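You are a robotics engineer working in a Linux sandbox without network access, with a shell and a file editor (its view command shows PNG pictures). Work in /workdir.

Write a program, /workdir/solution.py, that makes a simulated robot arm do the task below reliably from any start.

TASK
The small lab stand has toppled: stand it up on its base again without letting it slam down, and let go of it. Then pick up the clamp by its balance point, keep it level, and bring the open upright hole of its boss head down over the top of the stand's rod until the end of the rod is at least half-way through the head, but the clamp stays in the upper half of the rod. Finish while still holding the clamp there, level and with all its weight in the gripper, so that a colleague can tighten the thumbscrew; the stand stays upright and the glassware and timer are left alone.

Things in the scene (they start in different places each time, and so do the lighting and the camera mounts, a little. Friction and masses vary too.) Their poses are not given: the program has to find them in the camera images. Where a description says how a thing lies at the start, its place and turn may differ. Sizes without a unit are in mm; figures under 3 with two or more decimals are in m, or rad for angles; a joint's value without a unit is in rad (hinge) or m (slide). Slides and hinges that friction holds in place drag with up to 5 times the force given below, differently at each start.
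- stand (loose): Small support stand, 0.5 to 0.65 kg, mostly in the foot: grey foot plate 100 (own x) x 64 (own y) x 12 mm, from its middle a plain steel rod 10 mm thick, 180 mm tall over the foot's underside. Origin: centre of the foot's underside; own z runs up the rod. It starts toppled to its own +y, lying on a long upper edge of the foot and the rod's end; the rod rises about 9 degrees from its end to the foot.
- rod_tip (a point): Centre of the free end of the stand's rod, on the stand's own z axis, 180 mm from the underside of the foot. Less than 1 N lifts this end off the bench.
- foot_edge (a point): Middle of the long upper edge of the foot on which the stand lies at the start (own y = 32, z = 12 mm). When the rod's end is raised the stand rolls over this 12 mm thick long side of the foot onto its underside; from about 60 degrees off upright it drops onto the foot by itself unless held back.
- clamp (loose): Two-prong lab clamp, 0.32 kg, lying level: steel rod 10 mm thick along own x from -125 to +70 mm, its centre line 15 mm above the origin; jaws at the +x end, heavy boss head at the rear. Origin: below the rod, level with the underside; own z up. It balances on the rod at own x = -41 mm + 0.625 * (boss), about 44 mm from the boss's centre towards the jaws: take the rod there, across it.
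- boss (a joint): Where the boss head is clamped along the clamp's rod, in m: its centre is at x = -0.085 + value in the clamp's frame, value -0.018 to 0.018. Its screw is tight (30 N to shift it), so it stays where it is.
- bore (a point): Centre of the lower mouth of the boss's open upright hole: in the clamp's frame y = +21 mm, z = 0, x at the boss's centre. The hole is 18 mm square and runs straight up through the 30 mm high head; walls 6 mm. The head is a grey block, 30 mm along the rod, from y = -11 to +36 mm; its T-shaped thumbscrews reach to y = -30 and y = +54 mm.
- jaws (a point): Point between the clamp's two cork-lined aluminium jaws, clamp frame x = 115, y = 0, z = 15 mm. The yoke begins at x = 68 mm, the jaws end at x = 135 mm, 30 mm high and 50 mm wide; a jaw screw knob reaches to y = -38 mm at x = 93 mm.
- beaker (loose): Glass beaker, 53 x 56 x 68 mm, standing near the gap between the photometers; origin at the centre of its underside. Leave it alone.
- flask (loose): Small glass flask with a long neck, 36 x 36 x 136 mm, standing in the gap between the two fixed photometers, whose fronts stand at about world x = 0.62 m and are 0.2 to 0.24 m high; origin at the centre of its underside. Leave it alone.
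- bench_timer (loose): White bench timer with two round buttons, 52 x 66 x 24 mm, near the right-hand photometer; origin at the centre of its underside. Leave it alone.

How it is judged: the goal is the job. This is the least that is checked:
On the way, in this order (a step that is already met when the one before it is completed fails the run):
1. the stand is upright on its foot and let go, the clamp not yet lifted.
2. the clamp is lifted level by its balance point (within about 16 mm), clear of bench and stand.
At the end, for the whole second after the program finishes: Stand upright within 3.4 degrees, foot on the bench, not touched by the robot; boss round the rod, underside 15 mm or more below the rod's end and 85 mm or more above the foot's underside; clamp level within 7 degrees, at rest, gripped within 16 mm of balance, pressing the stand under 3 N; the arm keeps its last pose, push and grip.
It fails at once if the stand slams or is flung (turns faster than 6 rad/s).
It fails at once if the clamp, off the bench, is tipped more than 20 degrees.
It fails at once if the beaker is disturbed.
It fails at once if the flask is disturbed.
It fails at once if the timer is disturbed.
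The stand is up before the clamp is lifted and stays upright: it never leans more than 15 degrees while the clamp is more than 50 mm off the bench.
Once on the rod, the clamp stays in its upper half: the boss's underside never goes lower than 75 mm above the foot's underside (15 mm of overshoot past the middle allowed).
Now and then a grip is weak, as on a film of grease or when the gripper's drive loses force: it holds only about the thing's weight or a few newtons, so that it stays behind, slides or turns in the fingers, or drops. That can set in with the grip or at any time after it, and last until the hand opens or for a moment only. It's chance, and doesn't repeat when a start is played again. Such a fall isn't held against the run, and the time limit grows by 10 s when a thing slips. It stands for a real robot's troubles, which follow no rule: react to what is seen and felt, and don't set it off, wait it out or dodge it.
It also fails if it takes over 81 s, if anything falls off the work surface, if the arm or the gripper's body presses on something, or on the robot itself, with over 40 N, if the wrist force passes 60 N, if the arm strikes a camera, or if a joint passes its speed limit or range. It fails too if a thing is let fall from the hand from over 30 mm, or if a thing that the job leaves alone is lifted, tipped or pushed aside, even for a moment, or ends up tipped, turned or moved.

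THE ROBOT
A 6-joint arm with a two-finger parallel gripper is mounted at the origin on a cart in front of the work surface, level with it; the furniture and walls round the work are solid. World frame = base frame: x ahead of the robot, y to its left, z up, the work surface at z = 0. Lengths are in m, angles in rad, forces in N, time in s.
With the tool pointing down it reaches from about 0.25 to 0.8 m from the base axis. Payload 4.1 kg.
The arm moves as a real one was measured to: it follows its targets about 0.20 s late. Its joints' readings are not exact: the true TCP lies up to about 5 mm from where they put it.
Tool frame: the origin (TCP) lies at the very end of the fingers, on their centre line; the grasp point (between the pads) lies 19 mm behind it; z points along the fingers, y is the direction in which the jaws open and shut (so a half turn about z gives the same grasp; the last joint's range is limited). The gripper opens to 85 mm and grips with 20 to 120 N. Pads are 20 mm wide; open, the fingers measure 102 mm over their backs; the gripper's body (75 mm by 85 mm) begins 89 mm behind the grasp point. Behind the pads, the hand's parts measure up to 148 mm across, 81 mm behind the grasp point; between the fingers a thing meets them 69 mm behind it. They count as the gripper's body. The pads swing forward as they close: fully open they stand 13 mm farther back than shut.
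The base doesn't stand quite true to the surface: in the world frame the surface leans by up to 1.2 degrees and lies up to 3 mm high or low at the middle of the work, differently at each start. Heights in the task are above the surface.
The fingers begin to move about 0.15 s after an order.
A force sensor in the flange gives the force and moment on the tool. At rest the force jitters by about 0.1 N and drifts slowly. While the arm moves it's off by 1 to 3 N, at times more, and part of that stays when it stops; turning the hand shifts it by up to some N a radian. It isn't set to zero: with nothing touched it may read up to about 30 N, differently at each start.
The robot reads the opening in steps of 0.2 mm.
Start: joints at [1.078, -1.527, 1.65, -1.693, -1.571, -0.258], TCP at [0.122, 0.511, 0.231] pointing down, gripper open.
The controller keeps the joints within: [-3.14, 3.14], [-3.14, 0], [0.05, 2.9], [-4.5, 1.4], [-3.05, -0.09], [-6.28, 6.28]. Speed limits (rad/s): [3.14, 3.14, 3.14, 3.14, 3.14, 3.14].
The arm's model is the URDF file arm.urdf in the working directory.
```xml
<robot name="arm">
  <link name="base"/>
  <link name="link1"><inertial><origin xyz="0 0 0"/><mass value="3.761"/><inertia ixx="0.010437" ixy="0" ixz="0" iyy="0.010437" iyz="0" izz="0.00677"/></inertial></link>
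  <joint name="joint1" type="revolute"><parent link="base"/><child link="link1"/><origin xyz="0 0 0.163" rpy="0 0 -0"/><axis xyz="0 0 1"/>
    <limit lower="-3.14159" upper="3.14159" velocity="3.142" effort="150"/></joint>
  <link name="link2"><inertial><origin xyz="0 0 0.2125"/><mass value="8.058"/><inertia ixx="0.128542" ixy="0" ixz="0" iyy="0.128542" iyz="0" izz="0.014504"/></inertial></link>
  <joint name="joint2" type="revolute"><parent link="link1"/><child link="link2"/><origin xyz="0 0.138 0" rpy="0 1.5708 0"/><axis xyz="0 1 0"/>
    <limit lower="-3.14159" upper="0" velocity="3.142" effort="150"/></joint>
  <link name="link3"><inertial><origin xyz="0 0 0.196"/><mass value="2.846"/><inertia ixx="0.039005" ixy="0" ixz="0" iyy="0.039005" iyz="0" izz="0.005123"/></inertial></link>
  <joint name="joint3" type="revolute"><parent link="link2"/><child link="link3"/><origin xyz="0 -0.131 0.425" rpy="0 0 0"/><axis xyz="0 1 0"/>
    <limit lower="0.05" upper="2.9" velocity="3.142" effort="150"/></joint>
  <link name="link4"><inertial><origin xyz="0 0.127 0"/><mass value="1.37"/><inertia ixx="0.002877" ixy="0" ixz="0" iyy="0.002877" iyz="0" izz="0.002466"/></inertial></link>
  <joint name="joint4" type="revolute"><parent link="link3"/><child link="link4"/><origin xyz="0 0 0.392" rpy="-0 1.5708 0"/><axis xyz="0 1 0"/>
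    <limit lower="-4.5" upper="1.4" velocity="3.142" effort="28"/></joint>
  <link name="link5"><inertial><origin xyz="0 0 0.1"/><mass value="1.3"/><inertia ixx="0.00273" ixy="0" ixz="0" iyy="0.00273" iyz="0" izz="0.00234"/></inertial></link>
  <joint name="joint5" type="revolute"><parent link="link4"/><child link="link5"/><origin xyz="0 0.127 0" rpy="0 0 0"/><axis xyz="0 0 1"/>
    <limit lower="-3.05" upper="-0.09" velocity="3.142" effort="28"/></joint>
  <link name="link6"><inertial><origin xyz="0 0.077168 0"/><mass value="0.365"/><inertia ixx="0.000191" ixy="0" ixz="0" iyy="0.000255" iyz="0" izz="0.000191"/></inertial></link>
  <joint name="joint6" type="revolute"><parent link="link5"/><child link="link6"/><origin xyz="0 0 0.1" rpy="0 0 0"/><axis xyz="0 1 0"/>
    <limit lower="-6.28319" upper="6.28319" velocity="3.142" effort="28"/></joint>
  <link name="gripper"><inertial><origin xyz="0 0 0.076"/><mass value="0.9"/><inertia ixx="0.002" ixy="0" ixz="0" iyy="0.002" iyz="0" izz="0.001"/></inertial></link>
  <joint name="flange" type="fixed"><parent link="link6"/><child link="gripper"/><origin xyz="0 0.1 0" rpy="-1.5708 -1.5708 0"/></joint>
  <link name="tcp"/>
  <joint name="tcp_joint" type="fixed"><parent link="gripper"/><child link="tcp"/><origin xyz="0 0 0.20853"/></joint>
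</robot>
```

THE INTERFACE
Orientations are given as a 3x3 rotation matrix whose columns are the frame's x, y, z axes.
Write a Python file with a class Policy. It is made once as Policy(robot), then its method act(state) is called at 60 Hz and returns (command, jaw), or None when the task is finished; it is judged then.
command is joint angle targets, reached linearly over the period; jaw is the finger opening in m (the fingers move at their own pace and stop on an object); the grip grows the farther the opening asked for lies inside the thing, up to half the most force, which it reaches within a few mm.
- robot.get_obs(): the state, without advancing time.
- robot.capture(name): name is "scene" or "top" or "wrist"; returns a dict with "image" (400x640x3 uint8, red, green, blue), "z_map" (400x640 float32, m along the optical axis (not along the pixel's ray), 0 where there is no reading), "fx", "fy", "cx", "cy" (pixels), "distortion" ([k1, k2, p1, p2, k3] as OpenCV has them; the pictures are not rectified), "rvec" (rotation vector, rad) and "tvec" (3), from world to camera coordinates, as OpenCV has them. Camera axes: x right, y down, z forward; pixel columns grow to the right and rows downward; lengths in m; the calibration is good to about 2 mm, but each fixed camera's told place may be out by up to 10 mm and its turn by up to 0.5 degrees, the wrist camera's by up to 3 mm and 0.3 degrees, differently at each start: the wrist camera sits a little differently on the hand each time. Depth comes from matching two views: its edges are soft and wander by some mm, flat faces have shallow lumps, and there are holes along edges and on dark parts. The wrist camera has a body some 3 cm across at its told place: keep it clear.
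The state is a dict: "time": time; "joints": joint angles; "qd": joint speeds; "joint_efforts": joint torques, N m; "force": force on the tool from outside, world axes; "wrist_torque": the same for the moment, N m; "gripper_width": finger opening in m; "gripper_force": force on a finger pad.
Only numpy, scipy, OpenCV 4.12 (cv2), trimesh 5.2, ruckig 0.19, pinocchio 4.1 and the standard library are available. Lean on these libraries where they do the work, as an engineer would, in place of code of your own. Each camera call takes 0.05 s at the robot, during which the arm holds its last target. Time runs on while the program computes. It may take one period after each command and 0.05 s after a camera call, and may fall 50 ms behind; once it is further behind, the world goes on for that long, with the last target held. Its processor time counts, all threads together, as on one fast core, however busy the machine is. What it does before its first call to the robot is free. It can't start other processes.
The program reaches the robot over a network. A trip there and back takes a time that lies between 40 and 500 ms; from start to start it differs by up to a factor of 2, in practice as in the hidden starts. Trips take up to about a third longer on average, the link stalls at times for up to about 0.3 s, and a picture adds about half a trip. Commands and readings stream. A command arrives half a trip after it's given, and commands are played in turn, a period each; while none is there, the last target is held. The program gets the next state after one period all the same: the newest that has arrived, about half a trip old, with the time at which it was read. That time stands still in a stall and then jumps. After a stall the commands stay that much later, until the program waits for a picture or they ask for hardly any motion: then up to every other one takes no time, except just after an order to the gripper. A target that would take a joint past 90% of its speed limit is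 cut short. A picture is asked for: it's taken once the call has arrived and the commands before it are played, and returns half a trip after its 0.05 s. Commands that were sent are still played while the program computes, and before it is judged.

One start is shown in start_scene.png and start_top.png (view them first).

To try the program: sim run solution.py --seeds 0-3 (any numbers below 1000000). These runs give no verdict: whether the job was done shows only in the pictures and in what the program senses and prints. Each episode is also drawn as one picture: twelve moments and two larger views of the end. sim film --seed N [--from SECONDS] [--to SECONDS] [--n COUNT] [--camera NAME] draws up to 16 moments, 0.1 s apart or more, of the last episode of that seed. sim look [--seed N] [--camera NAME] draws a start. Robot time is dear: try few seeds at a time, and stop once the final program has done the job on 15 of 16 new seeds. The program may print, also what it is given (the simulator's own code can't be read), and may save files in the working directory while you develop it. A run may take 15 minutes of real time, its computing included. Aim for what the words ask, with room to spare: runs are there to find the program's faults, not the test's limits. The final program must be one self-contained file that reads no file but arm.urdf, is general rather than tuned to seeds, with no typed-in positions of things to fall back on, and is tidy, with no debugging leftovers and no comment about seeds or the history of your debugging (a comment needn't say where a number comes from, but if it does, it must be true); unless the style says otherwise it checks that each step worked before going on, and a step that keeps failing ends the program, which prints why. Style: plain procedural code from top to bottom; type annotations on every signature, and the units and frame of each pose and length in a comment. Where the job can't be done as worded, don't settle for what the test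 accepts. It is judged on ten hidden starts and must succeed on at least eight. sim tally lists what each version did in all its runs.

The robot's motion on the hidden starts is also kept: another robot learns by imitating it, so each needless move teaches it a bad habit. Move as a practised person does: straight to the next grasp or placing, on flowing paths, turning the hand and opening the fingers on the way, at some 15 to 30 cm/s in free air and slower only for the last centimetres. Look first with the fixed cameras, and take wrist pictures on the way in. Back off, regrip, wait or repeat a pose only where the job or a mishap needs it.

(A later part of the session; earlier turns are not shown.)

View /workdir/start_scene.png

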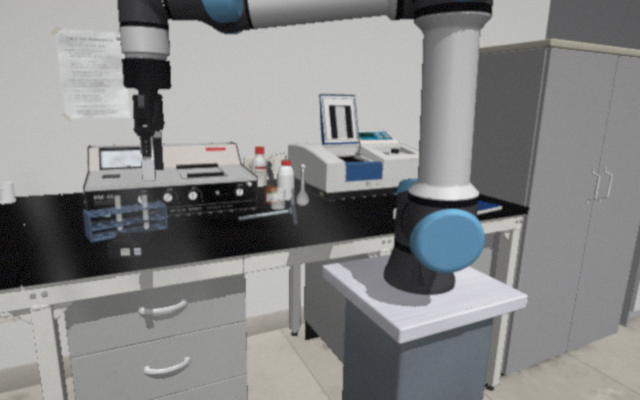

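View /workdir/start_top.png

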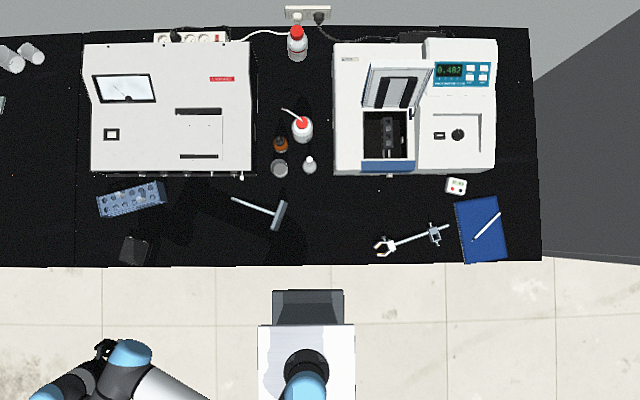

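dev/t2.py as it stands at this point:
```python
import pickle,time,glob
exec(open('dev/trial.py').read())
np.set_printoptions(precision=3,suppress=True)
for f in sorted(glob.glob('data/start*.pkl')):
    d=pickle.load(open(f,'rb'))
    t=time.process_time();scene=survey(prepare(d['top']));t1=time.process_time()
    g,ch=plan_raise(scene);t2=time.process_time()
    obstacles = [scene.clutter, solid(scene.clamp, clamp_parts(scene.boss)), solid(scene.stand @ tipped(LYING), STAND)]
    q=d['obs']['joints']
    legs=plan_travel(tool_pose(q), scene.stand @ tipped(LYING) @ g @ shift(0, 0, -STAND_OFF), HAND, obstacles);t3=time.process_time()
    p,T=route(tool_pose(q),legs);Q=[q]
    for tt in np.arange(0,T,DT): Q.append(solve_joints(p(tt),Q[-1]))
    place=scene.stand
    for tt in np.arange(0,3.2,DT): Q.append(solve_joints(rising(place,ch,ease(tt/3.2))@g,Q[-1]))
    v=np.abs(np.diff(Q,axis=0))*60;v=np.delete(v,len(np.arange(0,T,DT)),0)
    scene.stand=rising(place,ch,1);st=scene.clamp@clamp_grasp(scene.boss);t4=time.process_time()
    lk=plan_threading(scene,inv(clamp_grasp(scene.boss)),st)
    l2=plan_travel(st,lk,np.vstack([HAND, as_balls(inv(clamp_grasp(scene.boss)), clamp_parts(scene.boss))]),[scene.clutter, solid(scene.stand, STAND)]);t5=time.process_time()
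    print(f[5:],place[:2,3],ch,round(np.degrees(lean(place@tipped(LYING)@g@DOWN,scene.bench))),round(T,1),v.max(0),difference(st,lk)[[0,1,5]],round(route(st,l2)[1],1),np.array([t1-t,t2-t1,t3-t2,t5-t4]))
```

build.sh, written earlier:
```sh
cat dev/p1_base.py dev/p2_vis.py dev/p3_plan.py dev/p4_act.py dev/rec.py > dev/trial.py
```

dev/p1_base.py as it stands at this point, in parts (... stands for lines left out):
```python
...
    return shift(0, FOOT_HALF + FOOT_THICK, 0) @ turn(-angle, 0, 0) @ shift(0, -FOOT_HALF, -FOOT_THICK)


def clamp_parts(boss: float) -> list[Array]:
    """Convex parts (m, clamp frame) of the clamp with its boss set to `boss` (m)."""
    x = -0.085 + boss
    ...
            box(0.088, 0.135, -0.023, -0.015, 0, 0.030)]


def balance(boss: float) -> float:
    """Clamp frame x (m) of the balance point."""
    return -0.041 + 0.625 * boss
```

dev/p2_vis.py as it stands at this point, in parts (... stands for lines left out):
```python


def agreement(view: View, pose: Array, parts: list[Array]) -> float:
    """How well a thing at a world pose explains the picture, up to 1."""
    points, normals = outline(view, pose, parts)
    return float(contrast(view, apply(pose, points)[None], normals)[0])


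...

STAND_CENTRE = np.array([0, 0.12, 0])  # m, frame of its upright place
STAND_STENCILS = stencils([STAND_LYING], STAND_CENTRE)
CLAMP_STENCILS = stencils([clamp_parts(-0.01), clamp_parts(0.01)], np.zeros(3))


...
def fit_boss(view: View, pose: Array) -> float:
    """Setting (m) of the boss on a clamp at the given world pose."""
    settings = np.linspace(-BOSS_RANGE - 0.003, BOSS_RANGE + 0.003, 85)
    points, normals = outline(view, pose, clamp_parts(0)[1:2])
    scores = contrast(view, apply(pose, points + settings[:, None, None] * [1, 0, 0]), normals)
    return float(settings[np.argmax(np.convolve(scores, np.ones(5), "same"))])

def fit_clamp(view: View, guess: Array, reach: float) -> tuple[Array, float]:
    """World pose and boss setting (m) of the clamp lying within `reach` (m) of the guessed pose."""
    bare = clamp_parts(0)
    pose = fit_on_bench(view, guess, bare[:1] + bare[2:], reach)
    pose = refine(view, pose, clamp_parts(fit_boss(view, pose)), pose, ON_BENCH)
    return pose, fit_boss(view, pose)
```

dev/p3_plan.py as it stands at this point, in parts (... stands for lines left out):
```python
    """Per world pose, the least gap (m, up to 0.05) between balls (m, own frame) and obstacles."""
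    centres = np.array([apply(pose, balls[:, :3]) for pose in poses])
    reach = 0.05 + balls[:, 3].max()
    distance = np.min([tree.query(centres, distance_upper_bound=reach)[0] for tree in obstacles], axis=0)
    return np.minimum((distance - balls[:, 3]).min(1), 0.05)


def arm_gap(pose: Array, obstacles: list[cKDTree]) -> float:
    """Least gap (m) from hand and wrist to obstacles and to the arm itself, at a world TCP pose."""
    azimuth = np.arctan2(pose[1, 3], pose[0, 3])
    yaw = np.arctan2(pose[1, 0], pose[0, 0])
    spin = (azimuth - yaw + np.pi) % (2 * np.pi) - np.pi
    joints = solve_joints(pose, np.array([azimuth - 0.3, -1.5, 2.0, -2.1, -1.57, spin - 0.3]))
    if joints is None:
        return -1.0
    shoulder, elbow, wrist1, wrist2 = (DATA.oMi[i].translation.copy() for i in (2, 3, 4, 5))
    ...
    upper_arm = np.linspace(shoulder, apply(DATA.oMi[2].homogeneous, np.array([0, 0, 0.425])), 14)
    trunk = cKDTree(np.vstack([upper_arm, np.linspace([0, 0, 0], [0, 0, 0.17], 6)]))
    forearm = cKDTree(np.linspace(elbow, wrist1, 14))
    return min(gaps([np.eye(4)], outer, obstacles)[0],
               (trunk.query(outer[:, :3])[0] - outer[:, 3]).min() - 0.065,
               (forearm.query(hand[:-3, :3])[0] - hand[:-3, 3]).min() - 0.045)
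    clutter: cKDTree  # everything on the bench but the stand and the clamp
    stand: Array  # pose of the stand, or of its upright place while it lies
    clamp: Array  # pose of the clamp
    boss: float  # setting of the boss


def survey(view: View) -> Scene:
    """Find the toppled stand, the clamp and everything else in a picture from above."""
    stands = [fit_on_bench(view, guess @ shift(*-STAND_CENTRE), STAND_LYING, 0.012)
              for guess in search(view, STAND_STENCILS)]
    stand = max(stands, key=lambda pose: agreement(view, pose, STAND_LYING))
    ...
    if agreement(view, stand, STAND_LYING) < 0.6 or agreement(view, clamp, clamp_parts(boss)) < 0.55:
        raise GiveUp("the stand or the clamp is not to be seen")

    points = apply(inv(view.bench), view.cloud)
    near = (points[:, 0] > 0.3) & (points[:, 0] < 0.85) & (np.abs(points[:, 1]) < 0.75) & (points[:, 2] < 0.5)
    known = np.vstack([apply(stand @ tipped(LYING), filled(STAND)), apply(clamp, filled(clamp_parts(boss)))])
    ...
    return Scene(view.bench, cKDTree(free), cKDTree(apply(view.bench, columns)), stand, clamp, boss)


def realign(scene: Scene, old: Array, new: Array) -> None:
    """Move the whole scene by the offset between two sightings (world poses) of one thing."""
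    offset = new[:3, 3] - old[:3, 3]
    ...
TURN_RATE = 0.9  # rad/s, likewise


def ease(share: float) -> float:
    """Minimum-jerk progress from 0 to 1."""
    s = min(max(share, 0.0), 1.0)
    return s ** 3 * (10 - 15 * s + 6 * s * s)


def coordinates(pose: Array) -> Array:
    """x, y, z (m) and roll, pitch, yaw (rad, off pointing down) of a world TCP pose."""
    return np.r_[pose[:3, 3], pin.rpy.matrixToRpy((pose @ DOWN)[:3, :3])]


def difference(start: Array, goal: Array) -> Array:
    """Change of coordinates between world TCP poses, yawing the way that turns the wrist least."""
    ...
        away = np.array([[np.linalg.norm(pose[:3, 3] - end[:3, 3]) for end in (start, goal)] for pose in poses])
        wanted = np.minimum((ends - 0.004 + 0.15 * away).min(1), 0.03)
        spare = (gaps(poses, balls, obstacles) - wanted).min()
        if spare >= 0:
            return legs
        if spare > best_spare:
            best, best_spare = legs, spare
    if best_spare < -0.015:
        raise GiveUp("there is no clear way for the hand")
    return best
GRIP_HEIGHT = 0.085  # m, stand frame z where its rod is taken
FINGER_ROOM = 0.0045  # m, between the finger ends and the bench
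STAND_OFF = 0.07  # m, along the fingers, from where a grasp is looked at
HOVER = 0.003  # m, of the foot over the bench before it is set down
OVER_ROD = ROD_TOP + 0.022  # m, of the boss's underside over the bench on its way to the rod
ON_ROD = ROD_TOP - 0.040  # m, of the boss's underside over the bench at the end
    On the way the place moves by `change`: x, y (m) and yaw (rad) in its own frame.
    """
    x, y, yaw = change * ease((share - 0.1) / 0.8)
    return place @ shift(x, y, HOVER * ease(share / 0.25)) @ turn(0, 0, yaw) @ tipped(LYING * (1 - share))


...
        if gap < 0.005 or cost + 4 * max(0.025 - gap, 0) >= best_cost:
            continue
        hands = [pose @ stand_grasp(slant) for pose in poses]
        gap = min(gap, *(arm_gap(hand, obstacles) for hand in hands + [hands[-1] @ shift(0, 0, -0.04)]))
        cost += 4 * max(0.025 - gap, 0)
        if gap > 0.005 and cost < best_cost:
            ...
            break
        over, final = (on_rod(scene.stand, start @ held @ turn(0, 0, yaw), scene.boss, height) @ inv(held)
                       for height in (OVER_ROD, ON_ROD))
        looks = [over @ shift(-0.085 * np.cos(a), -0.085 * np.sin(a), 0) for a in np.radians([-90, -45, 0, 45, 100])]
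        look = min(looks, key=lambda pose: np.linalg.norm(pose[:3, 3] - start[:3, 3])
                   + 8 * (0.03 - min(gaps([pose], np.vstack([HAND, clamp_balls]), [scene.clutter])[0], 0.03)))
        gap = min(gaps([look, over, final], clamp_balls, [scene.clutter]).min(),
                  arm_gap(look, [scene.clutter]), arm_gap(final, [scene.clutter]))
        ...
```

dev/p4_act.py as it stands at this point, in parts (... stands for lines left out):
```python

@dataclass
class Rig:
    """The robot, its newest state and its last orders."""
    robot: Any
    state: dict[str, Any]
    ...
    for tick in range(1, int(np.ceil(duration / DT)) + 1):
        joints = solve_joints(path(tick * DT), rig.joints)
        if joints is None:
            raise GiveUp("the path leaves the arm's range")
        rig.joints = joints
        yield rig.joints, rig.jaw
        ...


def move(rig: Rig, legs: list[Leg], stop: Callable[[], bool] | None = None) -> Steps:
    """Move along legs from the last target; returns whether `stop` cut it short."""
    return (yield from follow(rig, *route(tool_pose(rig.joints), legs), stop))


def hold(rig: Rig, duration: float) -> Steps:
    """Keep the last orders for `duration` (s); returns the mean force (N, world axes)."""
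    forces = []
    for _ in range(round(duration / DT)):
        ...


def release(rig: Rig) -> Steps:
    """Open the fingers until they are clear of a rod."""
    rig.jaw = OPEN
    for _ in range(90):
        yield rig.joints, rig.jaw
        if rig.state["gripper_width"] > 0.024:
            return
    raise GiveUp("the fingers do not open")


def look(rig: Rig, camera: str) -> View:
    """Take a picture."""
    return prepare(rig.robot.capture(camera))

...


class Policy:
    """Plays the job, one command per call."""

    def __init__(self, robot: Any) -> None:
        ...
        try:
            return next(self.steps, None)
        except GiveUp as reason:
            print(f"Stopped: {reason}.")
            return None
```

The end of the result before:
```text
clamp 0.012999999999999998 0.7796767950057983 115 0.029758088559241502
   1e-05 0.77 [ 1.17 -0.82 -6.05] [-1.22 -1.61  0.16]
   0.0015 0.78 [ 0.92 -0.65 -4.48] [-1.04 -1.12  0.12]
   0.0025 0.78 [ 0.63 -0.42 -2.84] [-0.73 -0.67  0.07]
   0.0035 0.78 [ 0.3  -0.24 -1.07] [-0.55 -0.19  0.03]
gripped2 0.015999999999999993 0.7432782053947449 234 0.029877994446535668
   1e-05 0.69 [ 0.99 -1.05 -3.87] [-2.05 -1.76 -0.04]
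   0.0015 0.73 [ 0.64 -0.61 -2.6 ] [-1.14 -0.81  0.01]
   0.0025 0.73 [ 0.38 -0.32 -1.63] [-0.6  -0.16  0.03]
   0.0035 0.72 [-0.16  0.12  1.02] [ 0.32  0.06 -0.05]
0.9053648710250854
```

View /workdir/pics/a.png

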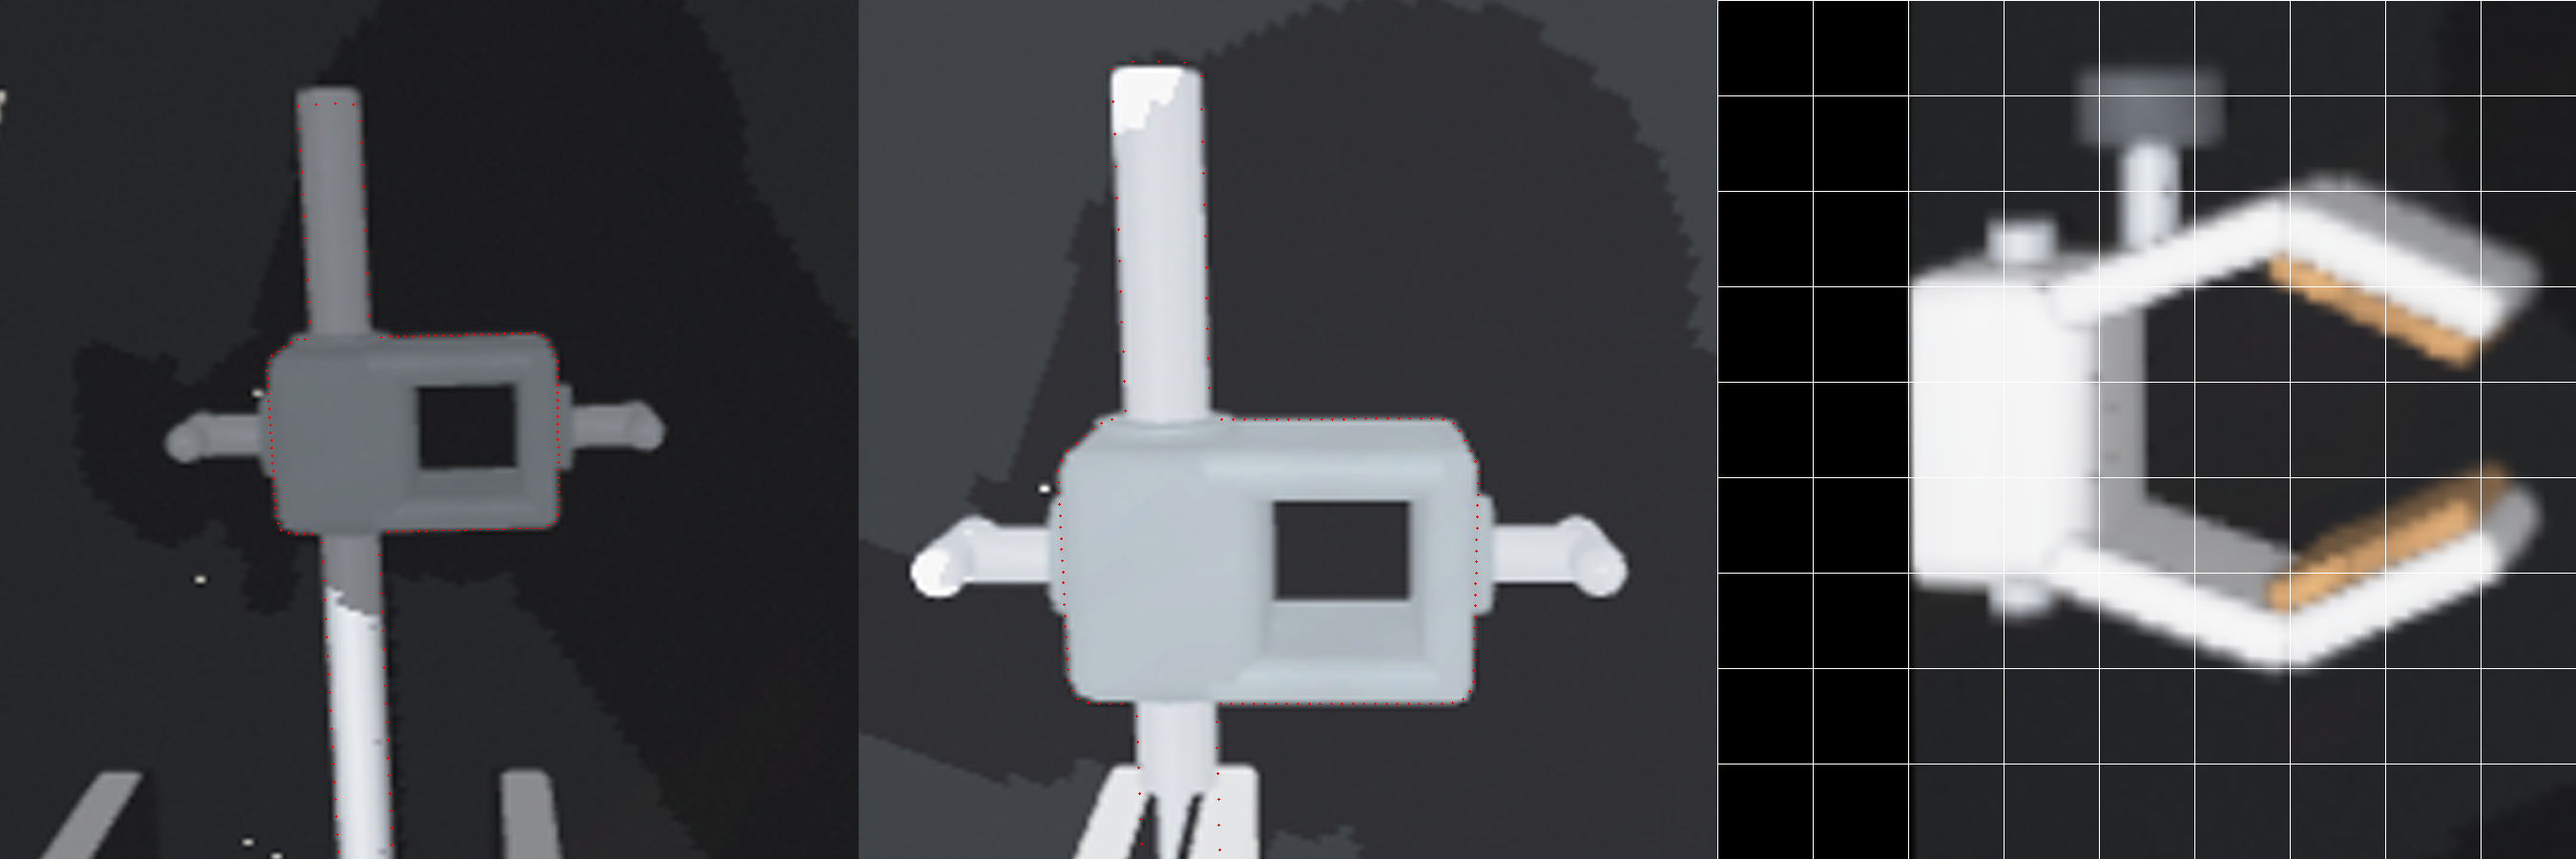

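```bash
cd /workdir; python - <<'E'
def sub(f,pairs):
    s=open(f).read()
    for a,b in pairs:
        assert a in s,(f,a)
        s=s.replace(a,b)
    open(f,'w').write(s)
s=open('dev/p1_base.py').read()
a=s.index('def clamp_parts');b=s.index('def balance')
s=s[:a]+'''CLAMP_BODY = [  # m, clamp frame: rod, yoke, jaw screw's knob and the two bent jaws
    apply(shift(0, 0, CLAMP_AXIS) @ turn(0, np.pi / 2, 0), rod(-0.125, 0.070)),
    box(0.068, 0.088, -0.016, 0.016, 0, 0.030), box(0.086, 0.100, -0.038, -0.030, 0.008, 0.022),
    *(np.array([[x, side * (y + half), z] for x, y in ends for half in (-0.004, 0.003) for z in (0, 0.030)])
      for side in (-1, 1) for ends in ([(0.085, 0.014), (0.110, 0.022)], [(0.110, 0.022), (0.134, 0.012)]))]


def boss_parts(boss: float) -> list[Array]:
    """The head and its thumbscrews (m, clamp frame) with the boss set to `boss` (m)."""
    x = -0.085 + boss
    return [rounded(box(x - 0.015, x + 0.015, -0.011, 0.036, 0, BOSS_HEIGHT), 0.003),
            box(x - 0.0025, x + 0.0025, -0.030, 0.054, 0.0125, 0.0175)]


def clamp_parts(boss: float) -> list[Array]:
    """Convex parts (m, clamp frame) of the clamp with its boss set to `boss` (m)."""
    return CLAMP_BODY + boss_parts(boss)


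'''+s[b:]
open('dev/p1_base.py','w').write(s)

sub('dev/p2_vis.py',[
('clamp_parts(0)[1:2]','boss_parts(0)'),
('''    bare = clamp_parts(0)
    pose = fit_on_bench(view, guess, bare[:1] + bare[2:], reach)''','''    pose = fit_on_bench(view, guess, CLAMP_BODY, reach)'''),
('''CLAMP_STENCILS =''','''FOOT_STENCILS = stencils([STAND[:1]], np.zeros(3))
CLAMP_STENCILS ='''),
('''    """How well a thing at a world pose explains the picture, up to 1."""
    points, normals = outline(view, pose, parts)
''','''    """How well a thing at a world pose explains the picture, up to 1; 0 if little of it shows."""
    points, normals = outline(view, pose, parts)
    if len(points) < 80:
        return 0.0
'''),
])
open('dev/p2_vis.py','a').write('''

SURE = 0.62  # agreement above which a thing counts as seen


def find_stand(view: View, lying: bool) -> Array | None:
    """World pose of the stand's upright place, if it is seen lying or standing as asked."""
    parts, filters, centre = (STAND_LYING, STAND_STENCILS, STAND_CENTRE) if lying else (STAND, FOOT_STENCILS, np.zeros(3))
    fits = [fit_on_bench(view, guess @ shift(*-centre), parts, 0.012) for guess in search(view, filters)]
    best = max(fits, key=lambda pose: agreement(view, pose, parts))
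    return best if agreement(view, best, parts) > SURE + 0.08 else None


def find_clamp(view: View) -> tuple[Array, float] | None:
    """World pose and boss setting (m) of the clamp, if it is seen lying on the bench."""
    fits = [fit_clamp(view, guess, 0.012) for guess in search(view, CLAMP_STENCILS)]
    pose, boss = max(fits, key=lambda fit: agreement(view, fit[0], clamp_parts(fit[1])))
    return (pose, boss) if agreement(view, pose, clamp_parts(boss)) > SURE else None


def height_seen(view: View, frame: Array, radius: float) -> float:
    """Median z (m) of what the picture shows within `radius` (m) of a world pose's z axis, near its origin."""
    points = apply(inv(frame), view.cloud)
    near = (np.hypot(points[:, 0], points[:, 1]) < radius) & (np.abs(points[:, 2]) < 0.03)
    return float(np.median(points[near, 2])) if near.sum() >= 5 else -np.inf
''')

s=open('dev/p3_plan.py').read()
a=s.index('    stands = [fit_on');b=s.index('    points = apply(inv(view.bench), view.cloud)')
s=s[:a]+'''    stand, found = find_stand(view, lying=True), find_clamp(view)
    if stand is None or found is None:
        return None
    clamp, boss = found
'''+s[b:]
a=s.index('def ease');b=s.index('def coordinates')
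s=s[:a]+'''def ease(share: float) -> float:
    """Progress from 0 to 1 that gathers speed smoothly, cruises and slows down again."""
    ramp = 0.35
    s = min(max(share, 0.0), 1.0)
    if s > 0.5:
        return 1 - ease(1 - s)
    run_up = min(s, ramp)
    return (s - run_up / 2 - ramp / (2 * np.pi) * np.sin(np.pi * run_up / ramp)) / (1 - ramp)


'''+s[b:]
open('dev/p3_plan.py','w').write(s)
sub('dev/p3_plan.py',[
('def survey(view: View) -> Scene:','def survey(view: View) -> Scene | None:'),
('''    boss: float  # setting of the boss
''','''    boss: float  # setting of the boss
    lying: bool = True  # whether the stand is down
'''),
('''def realign''','''def stand_solid(scene: Scene) -> cKDTree:
    """The stand as an obstacle, lying or standing."""
    return solid(scene.stand @ tipped(LYING if scene.lying else 0), STAND)


def all_obstacles(scene: Scene) -> list[cKDTree]:
    """Everything that the empty hand has to keep clear of."""
    return [scene.clutter, stand_solid(scene), solid(scene.clamp, clamp_parts(scene.boss))]


def realign'''),
('''def arm_gap(pose: Array, obstacles: list[cKDTree]) -> float:
    """Least gap (m) from hand and wrist to obstacles and to the arm itself, at a world TCP pose."""
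    azimuth''','''def posture(pose: Array) -> Array | None:
    """Elbow-up joint angles for a world TCP pose; None if it is out of range."""
    azimuth'''),
('''    joints = solve_joints(pose, np.array([azimuth - 0.3, -1.5, 2.0, -2.1, -1.57, spin - 0.3]))
''','''    return solve_joints(pose, np.array([azimuth - 0.3, -1.3, 1.7, -2.0, -1.57, spin - 0.3]))


def arm_gap(pose: Array, obstacles: list[cKDTree]) -> float:
    """Least gap (m) from hand and wrist to obstacles and to the arm itself, at a world TCP pose.

    A nearly stretched elbow counts as a small gap too.
    """
    joints = posture(pose)
'''),
('return min(gaps([np.eye(4)], outer, obstacles)[0],','return min(gaps([np.eye(4)], outer, obstacles)[0], 0.06 * (joints[2] - 0.45),'),
('''        if spare >= 0:
            return legs
        if spare > best_spare:
            best, best_spare = legs, spare
''','''        if spare > best_spare and all(arm_gap(pose, []) > 0 for pose in poses[2:-2:3]):
            best, best_spare = legs, spare
            if spare >= 0:
                break
'''),
('''    distance = np.min([tree.query(centres, distance_upper_bound=reach)[0] for tree in obstacles], axis=0)
''','''    distance = np.full(centres.shape[:2], np.inf)
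    for tree in obstacles:
        distance = np.minimum(distance, tree.query(centres, distance_upper_bound=reach)[0])
'''),
('HOVER = 0.003','BACK_OFF = 0.04  # m, along the fingers, that frees them of a rod\nHOVER = 0.007'),
('HOVER * ease(share / 0.25)','HOVER * ease(share / 0.6)'),
('shift(0, 0, -0.04)]','shift(0, 0, -BACK_OFF)]'),
('''        looks = [over @ shift(-0.085 * np.cos(a), -0.085 * np.sin(a), 0) for a in np.radians([-90, -45, 0, 45, 100])]
        look = min(looks, key=lambda pose: np.linalg.norm(pose[:3, 3] - start[:3, 3])
''','''        looks = [over @ held @ shift(0.085 * np.cos(a), 0.085 * np.sin(a), 0) @ inv(held)
                 for a in np.radians([90, 45, 0, -45, -100])]
        look = min(looks, key=lambda pose: np.linalg.norm(pose[:3, 3] - start[:3, 3])
                   + 2 * scene.free.query(apply(pose, box(-0.03, 0.03, -0.05, 0.05, 0, 0))[:, :2])[0].max()
'''),
])
E
cat > dev/p4_act.py <<'E'


# ---------------------------------------------------------------- moving and feeling

Steps = Generator[tuple[Array, float], None, Any]  # yields one command per period
Check = Callable[[], bool]


@dataclass
class Rig:
    """The robot, its newest state and its last orders."""
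    robot: Any
    state: dict[str, Any]
    joints: Array  # rad, last target
    jaw: float  # m, last opening asked for
    round_rod: bool = False  # whether the open fingers still stand round a rod


def follow(rig: Rig, path: Path, duration: float, stop: Check | None = None) -> Steps:
    """Play a path for `duration` (s); returns the time (s) at which `stop` cut it short, or None."""
    for tick in range(1, int(np.ceil(duration / DT)) + 1):
        joints = solve_joints(path(tick * DT), rig.joints)
        if joints is None:
            raise GiveUp("the path leaves the arm's range")
        rig.joints = joints
        yield rig.joints, rig.jaw
        if stop is not None and stop():
            return tick * DT
    return None


def move(rig: Rig, legs: list[Leg], stop: Check | None = None) -> Steps:
    """Move along legs from the last target; returns whether `stop` cut it short."""
    return (yield from follow(rig, *route(tool_pose(rig.joints), legs), stop)) is not None


def travel(rig: Rig, goal: Array, scene: Scene) -> Steps:
    """Take the empty hand to a world TCP pose, first backing off a rod it stands round."""
    start = tool_pose(rig.joints) @ shift(0, 0, -BACK_OFF if rig.round_rod else 0)
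    legs = plan_travel(start, goal, HAND, all_obstacles(scene))
    if rig.round_rod:
        legs = [(start, 0.55, 0.0), (*legs[0][:2], 0.3), *legs[1:]]
    rig.jaw, rig.round_rod = OPEN, False
    yield from move(rig, legs)


def hold(rig: Rig, duration: float) -> Steps:
    """Keep the last orders for `duration` (s); returns the mean force (N, world axes)."""
    forces = []
    for _ in range(round(duration / DT)):
        yield rig.joints, rig.jaw
        forces.append(rig.state["force"])
    return np.mean(forces, axis=0)


def lost(rig: Rig) -> bool:
    """Whether the fingers have shut on nothing."""
    return rig.state["gripper_width"] < 0.002


def slipping(rig: Rig) -> bool:
    """Whether the grip is gone or has lost most of its force."""
    return lost(rig) or rig.state["gripper_force"] < 35


def take(rig: Rig, goal: Array) -> Steps:
    """Close in on a world TCP pose and shut the fingers; returns whether they hold a rod firmly."""
    base = rig.state["force"]
    rig.round_rod = True
    legs = [(goal @ shift(0, 0, -0.018), 0.55, 0.0), (goal, 0.65, 0.35)]
    if (yield from move(rig, legs, lambda: np.linalg.norm(rig.state["force"] - base) > 12)):
        return False
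    rig.jaw = 0.0
    for _ in range(60):
        yield rig.joints, rig.jaw
        if rig.state["gripper_force"] > 50:
            break
    yield from hold(rig, 0.08)
    return not slipping(rig) and rig.state["gripper_width"] < 0.012


def release(rig: Rig) -> Steps:
    """Open the fingers until they are clear of a rod."""
    rig.jaw = OPEN
    for _ in range(90):
        yield rig.joints, rig.jaw
        if rig.state["gripper_width"] > 0.024:
            return
    raise GiveUp("the fingers do not open")


def set_down(rig: Rig, goal: Array) -> Steps:
    """Lower what is held towards a world TCP pose until the bench takes its weight; returns whether it did."""
    base = rig.state["force"][2]
    above = shift(0, 0, 0.002) @ goal
    approach, duration = route(tool_pose(rig.joints), [(above, 1.3 * leg_time(tool_pose(rig.joints), above), 0.0)])
    creep = 0.003  # m/s
    return (yield from follow(rig, lambda time: shift(0, 0, -creep * max(time - duration + 0.1, 0)) @ approach(time),
                              duration + 0.006 / creep, lambda: rig.state["force"][2] - base > 3.5)) is not None


def look(rig: Rig, camera: str) -> View:
    """Take a picture."""
    return prepare(rig.robot.capture(camera))


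# ---------------------------------------------------------------- the job

RAISE_TIME = 3.0  # s


def fit_held_stand(view: View, expected: Array) -> Array:
    """World pose of the stand in the fingers, in which it may have turned and slid from `expected`."""
    pivot = expected @ shift(0, 0, GRIP_HEIGHT)
    guesses = [pivot @ turn(angle, 0, 0) @ shift(0, 0, -GRIP_HEIGHT - slide)
               for angle in np.radians(np.arange(-16, 17, 2)) for slide in (-0.004, 0, 0.004, 0.008)]
    pose = max(guesses, key=lambda guess: agreement(view, guess, STAND))
    return refine(view, pose, STAND, pivot, (0.003, 0.003, 0.005, 0.05, 0.01, 0.05))


def raise_stand(rig: Rig, scene: Scene) -> Steps:
    """Take the lying stand by its rod, roll it up over its foot's edge, set it down and let go."""
    grasp, change = plan_raise(scene)
    yield from travel(rig, scene.stand @ tipped(LYING) @ grasp @ shift(0, 0, -STAND_OFF), scene)
    view = look(rig, "wrist")
    place = fit_on_bench(view, scene.stand, STAND_LYING, 0.03)
    note(rig,'stand',place,agreement(view, place, STAND_LYING),(inv(scene.stand)@place)[:3,3]*1e3,change,np.degrees(lean(place@tipped(LYING)@grasp@DOWN,scene.bench)))
    if agreement(view, place, STAND_LYING) < SURE:
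        raise Mishap("stand", "the stand is not where it was seen")
    realign(scene, scene.stand, place)
    if not (yield from take(rig, place @ tipped(LYING) @ grasp)):
        raise Mishap("stand", "no firm grip on the stand")

    def arc(share: float) -> Array:
        """World TCP pose a share of the way up."""
        return rising(place, change, share) @ grasp

    # While the stand is still far from its tipping point, a weak grip is best renewed.
    early = yield from follow(rig, lambda time: arc(ease(time / RAISE_TIME)), 0.4 * RAISE_TIME, lambda: slipping(rig))
    if early is not None:
        yield from follow(rig, lambda time: arc(ease(early / RAISE_TIME) * (1 - ease(time / early))), early)
        raise Mishap("stand", "the grip on the stand went weak")
    if (yield from follow(rig, lambda time: arc(ease(0.4 + time / RAISE_TIME)), 0.6 * RAISE_TIME, lambda: lost(rig))):
        raise Mishap("stand", "the stand slid out of the fingers")

    yield from hold(rig, 0.15)
    view = look(rig, "wrist")
    seen = fit_held_stand(view, rising(place, change, 1))
    note(rig,'raised',seen,agreement(view, seen, STAND),(inv(rising(place, change, 1))@seen)[:3,3]*1e3,(inv(view.bench)@seen)[2,3]*1e3,np.degrees((inv(seen)@view.bench)[:2,2]))
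    if agreement(view, seen, STAND) < SURE:
        yield from follow(rig, lambda time: arc(1 - ease(time / RAISE_TIME)), RAISE_TIME, lambda: lost(rig))
        raise Mishap("stand", "the stand turned in the fingers")
    scene.stand, scene.lying = laid_on(view.bench, seen), False
    goal=scene.stand @ inv(seen) @ tool_pose(rig.joints)
    hit = yield from set_down(rig, goal)
    note(rig,'down',None,hit,(tool_pose(rig.state['joints'])-goal)[2,3]*1e3)
    yield from release(rig)
    view = look(rig, "wrist")
    scene.stand = fit_on_bench(view, scene.stand, STAND, 0.012)
    note(rig,'upright',scene.stand,agreement(view, scene.stand, STAND))
    if agreement(view, scene.stand, STAND) < SURE:
        raise Mishap("stand", "the stand did not stay upright")


def boss_rise(view: View, pose: Array, boss: float) -> float:
    """Height (m) of the head's solid top as seen, over where a clamp at the world pose has it."""
    return height_seen(view, pose @ shift(bore(boss)[0], 0, BOSS_HEIGHT), 0.007)


def pick_clamp(rig: Rig, scene: Scene) -> Steps:
    """Grip the clamp at its balance point; returns its pose in the tool frame."""
    yield from travel(rig, scene.clamp @ clamp_grasp(scene.boss) @ shift(0, 0, -STAND_OFF), scene)
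    view = look(rig, "wrist")
    clamp, boss = fit_clamp(view, scene.clamp, 0.025)
    note(rig,'clamp',clamp,boss,agreement(view, clamp, clamp_parts(boss)),(inv(scene.clamp)@clamp)[:3,3]*1e3,scene.boss)
    if agreement(view, clamp, clamp_parts(boss)) < SURE:
        raise Mishap("clamp", "the clamp is not where it was seen")
    scene.clamp, scene.boss = clamp, boss
    if not (yield from take(rig, clamp @ clamp_grasp(boss))):
        raise Mishap("clamp", "no firm grip on the clamp")
    view = look(rig, "wrist")
    clamp = slide_to_match(view, clamp, clamp_parts(boss), 0.006)
    clamp = clamp @ shift(0, 0, np.clip(boss_rise(view, clamp, boss), -0.003, 0.003))
    clamp = refine(view, clamp, boss_parts(boss) + CLAMP_BODY[:1], clamp, ON_BENCH)
    note(rig,'gripped2',clamp,boss,agreement(view, clamp, clamp_parts(boss)),(inv(scene.clamp)@clamp)[:3,3]*1e3)
    scene.clamp = clamp
    yield from hold(rig, DT)
    if slipping(rig):
        raise Mishap("clamp", "the grip on the clamp went weak")
    return inv(tool_pose(rig.joints)) @ clamp


def check_held(view: View, pose: Array, boss: float) -> Array | None:
    """World pose of the clamp in the fingers as seen, or None if it has left the expected world pose."""
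    parts = boss_parts(boss) + CLAMP_BODY[:1]
    rise = boss_rise(view, pose, boss)
    note_rise = rise
    if abs(rise) > 0.004:
        return None
    pivot = pose @ shift(balance(boss), 0, CLAMP_AXIS)
    seen = pivot @ turn(0, rise / (balance(boss) - bore(boss)[0]), 0) @ inv(pivot) @ pose
    seen = refine(view, seen, parts, pivot, (0.002, 0.001, 0, 0.02, 0, 0.01))
    return seen if agreement(view, seen, parts[:1]) > 0.3 else None


def put_back(rig: Rig, scene: Scene, held: Array, why: str) -> Steps:
    """After trouble on the way, lay the clamp (`held`: pose in the tool frame) back if it is still held."""
    yield from hold(rig, 0.3)
    goal, start = scene.clamp @ inv(held), tool_pose(rig.joints)
    if not lost(rig) and start[2, 3] > goal[2, 3] + 0.02:
        balls = np.vstack([HAND, as_balls(held, clamp_parts(scene.boss))])
        legs = plan_travel(start, shift(0, 0, 0.015) @ goal, balls, [scene.clutter, stand_solid(scene)])
        yield from move(rig, legs, lambda: lost(rig))
    if not lost(rig):
        yield from set_down(rig, shift(0, 0, 0.003) @ goal)
    raise Mishap("clamp", why)


def thread_clamp(rig: Rig, scene: Scene, held: Array) -> Steps:
    """Carry the clamp (`held`: pose in the tool frame) to the stand and lower its boss over the rod."""
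    start = tool_pose(rig.joints)
    balls = np.vstack([HAND, as_balls(held, clamp_parts(scene.boss))])
    legs = plan_travel(start, plan_threading(scene, held, start), balls, [scene.clutter, stand_solid(scene)])
    if (yield from move(rig, legs, lambda: slipping(rig))):
        yield from put_back(rig, scene, held, "the clamp slipped on the way")
    for _ in range(3):
        yield from hold(rig, 0.15)
        view = look(rig, "wrist")
        base = yield from hold(rig, 0.05)
        viewpoint = tool_pose(rig.joints)
        hand = inv(view.to_camera) @ rig.camera
        seen = check_held(view, hand @ held, scene.boss)
        if seen is None:
            yield from put_back(rig, scene, held, "the clamp moved in the fingers")
        stand = slide_to_match(view, laid_on(view.bench, scene.stand), STAND, 0.016)
        stand = refine(view, stand, STAND, stand, (0.01, 0.01, 0.001, 0.004, 0.004, 0.1))
        note(rig,'rod',stand,agreement(view, stand, STAND),(inv(scene.stand)@stand)[:3,3]*1e3,'held',boss_rise(view,hand@held,scene.boss)*1e3,(apply(inv(hand@held)@seen,bore(scene.boss))-bore(scene.boss))*1e3,agreement(view,seen,boss_parts(scene.boss)[:1]))
        if agreement(view, stand, STAND) < SURE:
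            raise GiveUp("the stand is no longer upright where it was put")
        scene.stand, gripped = stand, inv(hand) @ seen
        over, entry, final = (on_rod(stand, viewpoint @ gripped, scene.boss, height) @ inv(gripped)
                              for height in (OVER_ROD, ROD_TOP + 0.012, ON_ROD))
        legs = [(over, 0.75, 0.0), (entry, 0.5, 0.45), (final, 1.6, 0.25)]
        stopped = yield from move(rig, legs, lambda: slipping(rig) or np.linalg.norm(rig.state["force"] - base) > 7)
        if not stopped:
            yield from hold(rig, 0.2)
            view = look(rig, "wrist")
            force = yield from hold(rig, 0.1)
            seen = check_held(view, inv(view.to_camera) @ rig.camera @ gripped, scene.boss)
            if seen is not None and not slipping(rig):
                rod_end = height_seen(view, seen @ shift(*bore(scene.boss)) @ shift(0, 0, ROD_TOP - ON_ROD), 0.005)
                note(rig,'end',stand,rod_end*1e3,force-base,(apply(inv(seen)@stand,np.array([0,0,.16]))-bore(scene.boss))*1e3,np.degrees(lean(seen,view.bench)))
                if abs(rod_end) < 0.015 and np.linalg.norm(force - base) < 4:
                    return
        if lost(rig):
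            raise Mishap("clamp", "the clamp fell at the rod")
        here = tool_pose(rig.joints)
        yield from move(rig, [(shift(0, 0, viewpoint[2, 3] - here[2, 3]) @ here, 1.0, 0.0), (viewpoint, 0.75, 0.15)],
                        lambda: lost(rig))
        if slipping(rig):
            yield from put_back(rig, scene, held, "the clamp slipped at the rod")
    raise GiveUp("the boss does not go over the rod")


def sight(view: View, scene: Scene) -> set[str]:
    """Note in the scene where the picture shows the stand and the clamp; returns which it shows."""
    shown = set()
    for lying in (True, False):
        stand = find_stand(view, lying)
        if stand is not None and not shown:
            scene.stand, scene.lying, shown = stand, lying, {"stand"}
    found = find_clamp(view)
    if found is not None:
        scene.clamp, scene.boss = found
        shown.add("clamp")
    return shown


def find_again(rig: Rig, scene: Scene, thing: str, home: Array) -> Steps:
    """Let go and find the thing: close by, from higher up, and last with the arm at `home` (world TCP pose)."""
    yield from release(rig)
    here = tool_pose(rig.joints)
    wanted = {thing}
    if here[2, 3] < 0.05:
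        yield from travel(rig, here @ shift(0, 0, -STAND_OFF), scene)
    elif np.linalg.norm(here[:2, 3] - scene.stand[:2, 3]) < 0.25:
        wanted.add("stand")
    wanted -= sight(look(rig, "wrist"), scene)
    if wanted:
        overview = shift(here[0, 3], here[1, 3], 0.27) @ turn(0, 0, coordinates(here)[5]) @ DOWN
        yield from travel(rig, overview, scene)
        wanted -= sight(look(rig, "wrist"), scene)
    if wanted:
        yield from travel(rig, home, scene)
        wanted -= sight(look(rig, "top"), scene)
    if wanted:
        raise GiveUp(f"the {' and the '.join(sorted(wanted))} cannot be found again")


def job(rig: Rig) -> Steps:
    """The whole task, taken up again after a mishap."""
    home = tool_pose(rig.joints)
    rig.camera = (lambda v: v.to_camera)(look(rig, "wrist")) @ home
    scene = survey(look(rig, "top")) or survey(look(rig, "top"))
    if scene is None:
        raise GiveUp("the toppled stand or the clamp is not to be seen")
    for _ in range(5):
        try:
            if scene.lying:
                yield from raise_stand(rig, scene)
            held = yield from pick_clamp(rig, scene)
            yield from thread_clamp(rig, scene, held)
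            print("Done: the clamp is held on the upright stand's rod.")
            return
        except Mishap as mishap:
            thing, why = mishap.args
            print(f"Mishap at {rig.state['time']:.1f} s: {why}.")
            yield from find_again(rig, scene, thing, home)
    raise GiveUp("too many mishaps")


class Policy:
    """Plays the job, one command per call."""

    def __init__(self, robot: Any) -> None:
        state = robot.get_obs()
        self.rig = Rig(robot, state, np.array(state["joints"]), float(state["gripper_width"]))
        self.steps = job(self.rig)

    def act(self, state: dict[str, Any]) -> tuple[Array, float] | None:
        self.rig.state = state
        try:
            return next(self.steps, None)
        except GiveUp as reason:
            print(f"Stopped: {reason}.")
            return None
E
python - <<'E'
s=open('/workdir/dev/p4_act.py').read()
# keep the clamp's pose in the camera frame instead of taking a calibration picture
s=s.replace('''    rig.camera = (lambda v: v.to_camera)(look(rig, "wrist")) @ home
''','')
s=s.replace('''    round_rod: bool''','''    mount: Array | None = None  # pose of the TCP in the wrist camera's frame, as measured at rest
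    round_rod: bool''').replace('rig.camera','rig.mount')
s=s.replace('''    return inv(tool_pose(rig.joints)) @ clamp
''','''    hand = tool_pose(rig.state["joints"])
    rig.mount = view.to_camera @ hand
    return inv(hand) @ clamp
''').replace("    note_rise = rise\n","")
open('/workdir/dev/p4_act.py','w').write(s)
E
sh dev/build.sh; python dev/t2.py && sim run dev/trial.py --seeds 0-2
```

```text
start0.pkl [0.422 0.062] [0.    0.    0.349] 48 3.3 [0.78  0.762 0.939 1.165 0.842 1.59 ] [0.032 0.247 0.   ] 1.7 [0.46  0.071 0.026 0.035]
start1.pkl [ 0.46  -0.345] [0. 0. 0.] 32 4.4 [0.748 0.587 0.649 0.969 0.772 0.78 ] [-0.005 -0.356  0.   ] 3.2 [0.509 0.048 0.026 0.891]
start2.pkl [ 0.469 -0.372] [ 0.     0.    -0.349] 56 4.3 [1.073 1.24  0.823 1.825 0.712 0.631] [-0.086 -0.439  0.   ] 2.7 [0.433 0.222 0.015 0.041]
start3.pkl [0.434 0.031] [0. 0. 0.] 40 3.5 [0.822 0.71  0.952 0.971 0.886 1.454] [-0.039  0.302  0.   ] 2.4 [0.444 0.043 0.03  0.143]
start4.pkl [ 0.532 -0.4  ] [0.   0.04 0.  ] 56 4.7 [0.721 0.769 0.682 0.931 0.815 0.69 ] [ 0.091 -0.333  0.524] 2.2 [0.464 0.193 0.014 0.077]
start5.pkl [0.462 0.176] [0. 0. 0.] 24 2.9 [0.619 0.535 0.497 0.911 0.832 1.427] [0.109 0.464 0.   ] 3.2 [0.45  0.043 0.03  0.14 ]
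start6.pkl [0.522 0.141] [0. 0. 0.] 24 3.1 [0.569 0.601 0.807 0.916 0.855 1.401] [0.108 0.483 0.   ] 3.3 [0.44  0.053 0.026 0.182]
start7.pkl [ 0.503 -0.143] [0. 0. 0.] 24 3.6 [0.603 0.562 0.496 0.924 0.781 0.894] [ 0.074 -0.209 -0.   ] 1.6 [0.518 0.041 0.029 0.037]
seed 0: ran (21.07 s, 0.34 s of it while the program computed)
  peaks (forces smoothed over 0.04 s; joint_speed as a share of its limit): {'wrist_N': 8.39, 'joint_speed': 0.46}
  printed:
    3.82 stand 0.991 [-6.405 -4.215 -5.676] [0. 0. 0.] 40.092
    8.57 raised 0.851 [-1.659  1.219 -1.166] 4.19 [ 0.087 -0.425]
    9.99 down True -0.336
    10.39 upright 0.887
    12.54 clamp 0.013 0.747 [ 2.909 -0.752  0.575] 0.015
    14.11 gripped2 0.013 0.698 [-0.541  1.753 -0.351]
    17.12 rod 0.886 [-0.948  0.26  -1.33 ] held -0.053 [ 0.063 -0.033 -0.044] 0.676
    19.72 end -1.882 [-0.226  0.603 -0.032] [-0.173 -0.177 19.967] 0.099
    Done: the clamp is held on the upright stand's rod.
    saved data/run8080236382.pkl
seed 1: stopped at 17.52 s: the arm or the gripper's body pressed on something with over 40 N (gripper body on photometer_analogue_c28) (17.52 s, 0.77 s of it while the program computed)
  peaks (forces smoothed over 0.04 s; joint_speed as a share of its limit): {'wrist_N': 40.57, 'joint_speed': 0.57}
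  printed:
    4.97 stand 0.868 [ 3.126 -8.688  4.057] [ 0.     0.    -0.349] 55.789
    9.72 raised 0.826 [ 0.974 -0.055 -0.957] 2.685 [-0.406 -0.116]
    11.17 down True -0.415
    11.51 upright 0.95
    16.43 clamp -0.02 0.82 [-2.36   1.977 -0.636] -0.017
    Mishap at 17.4 s: no firm grip on the clamp.
seed 2: ran (19.43 s, 0.33 s of it while the program computed)
  peaks (forces smoothed over 0.04 s; joint_speed as a share of its limit): {'wrist_N': 9.42, 'joint_speed': 0.5}
  printed:
    3.58 stand 0.975 [-10.259  -7.902 -10.317] [0.    0.    0.349] 48.316
    8.36 raised 0.85 [-1.929  3.415  0.88 ] 4.465 [-0.176  1.778]
    9.38 down True 0.845
    9.75 upright 0.9
    11.74 clamp 0.006 0.704 [ 3.786 -1.513  0.398] 0.005
    13.28 gripped2 0.006 0.673 [-0.284  1.704  0.593]
    15.51 rod 0.835 [-2.015  0.074 -2.885] held -0.122 [0.069 0.048 0.011] 0.577
    18.09 end -0.869 [0.086 0.15  0.035] [-0.246 -0.135 19.71 ] 0.325
    Done: the clamp is held on the upright stand's rod.
    saved data/run8078504625.pkl
seed 0 drawn, picture: /workdir/pics/film_13_0.png
seed 1 drawn, picture: /workdir/pics/film_13_1.png
seed 2 drawn, picture: /workdir/pics/film_13_2.png
3 run
```

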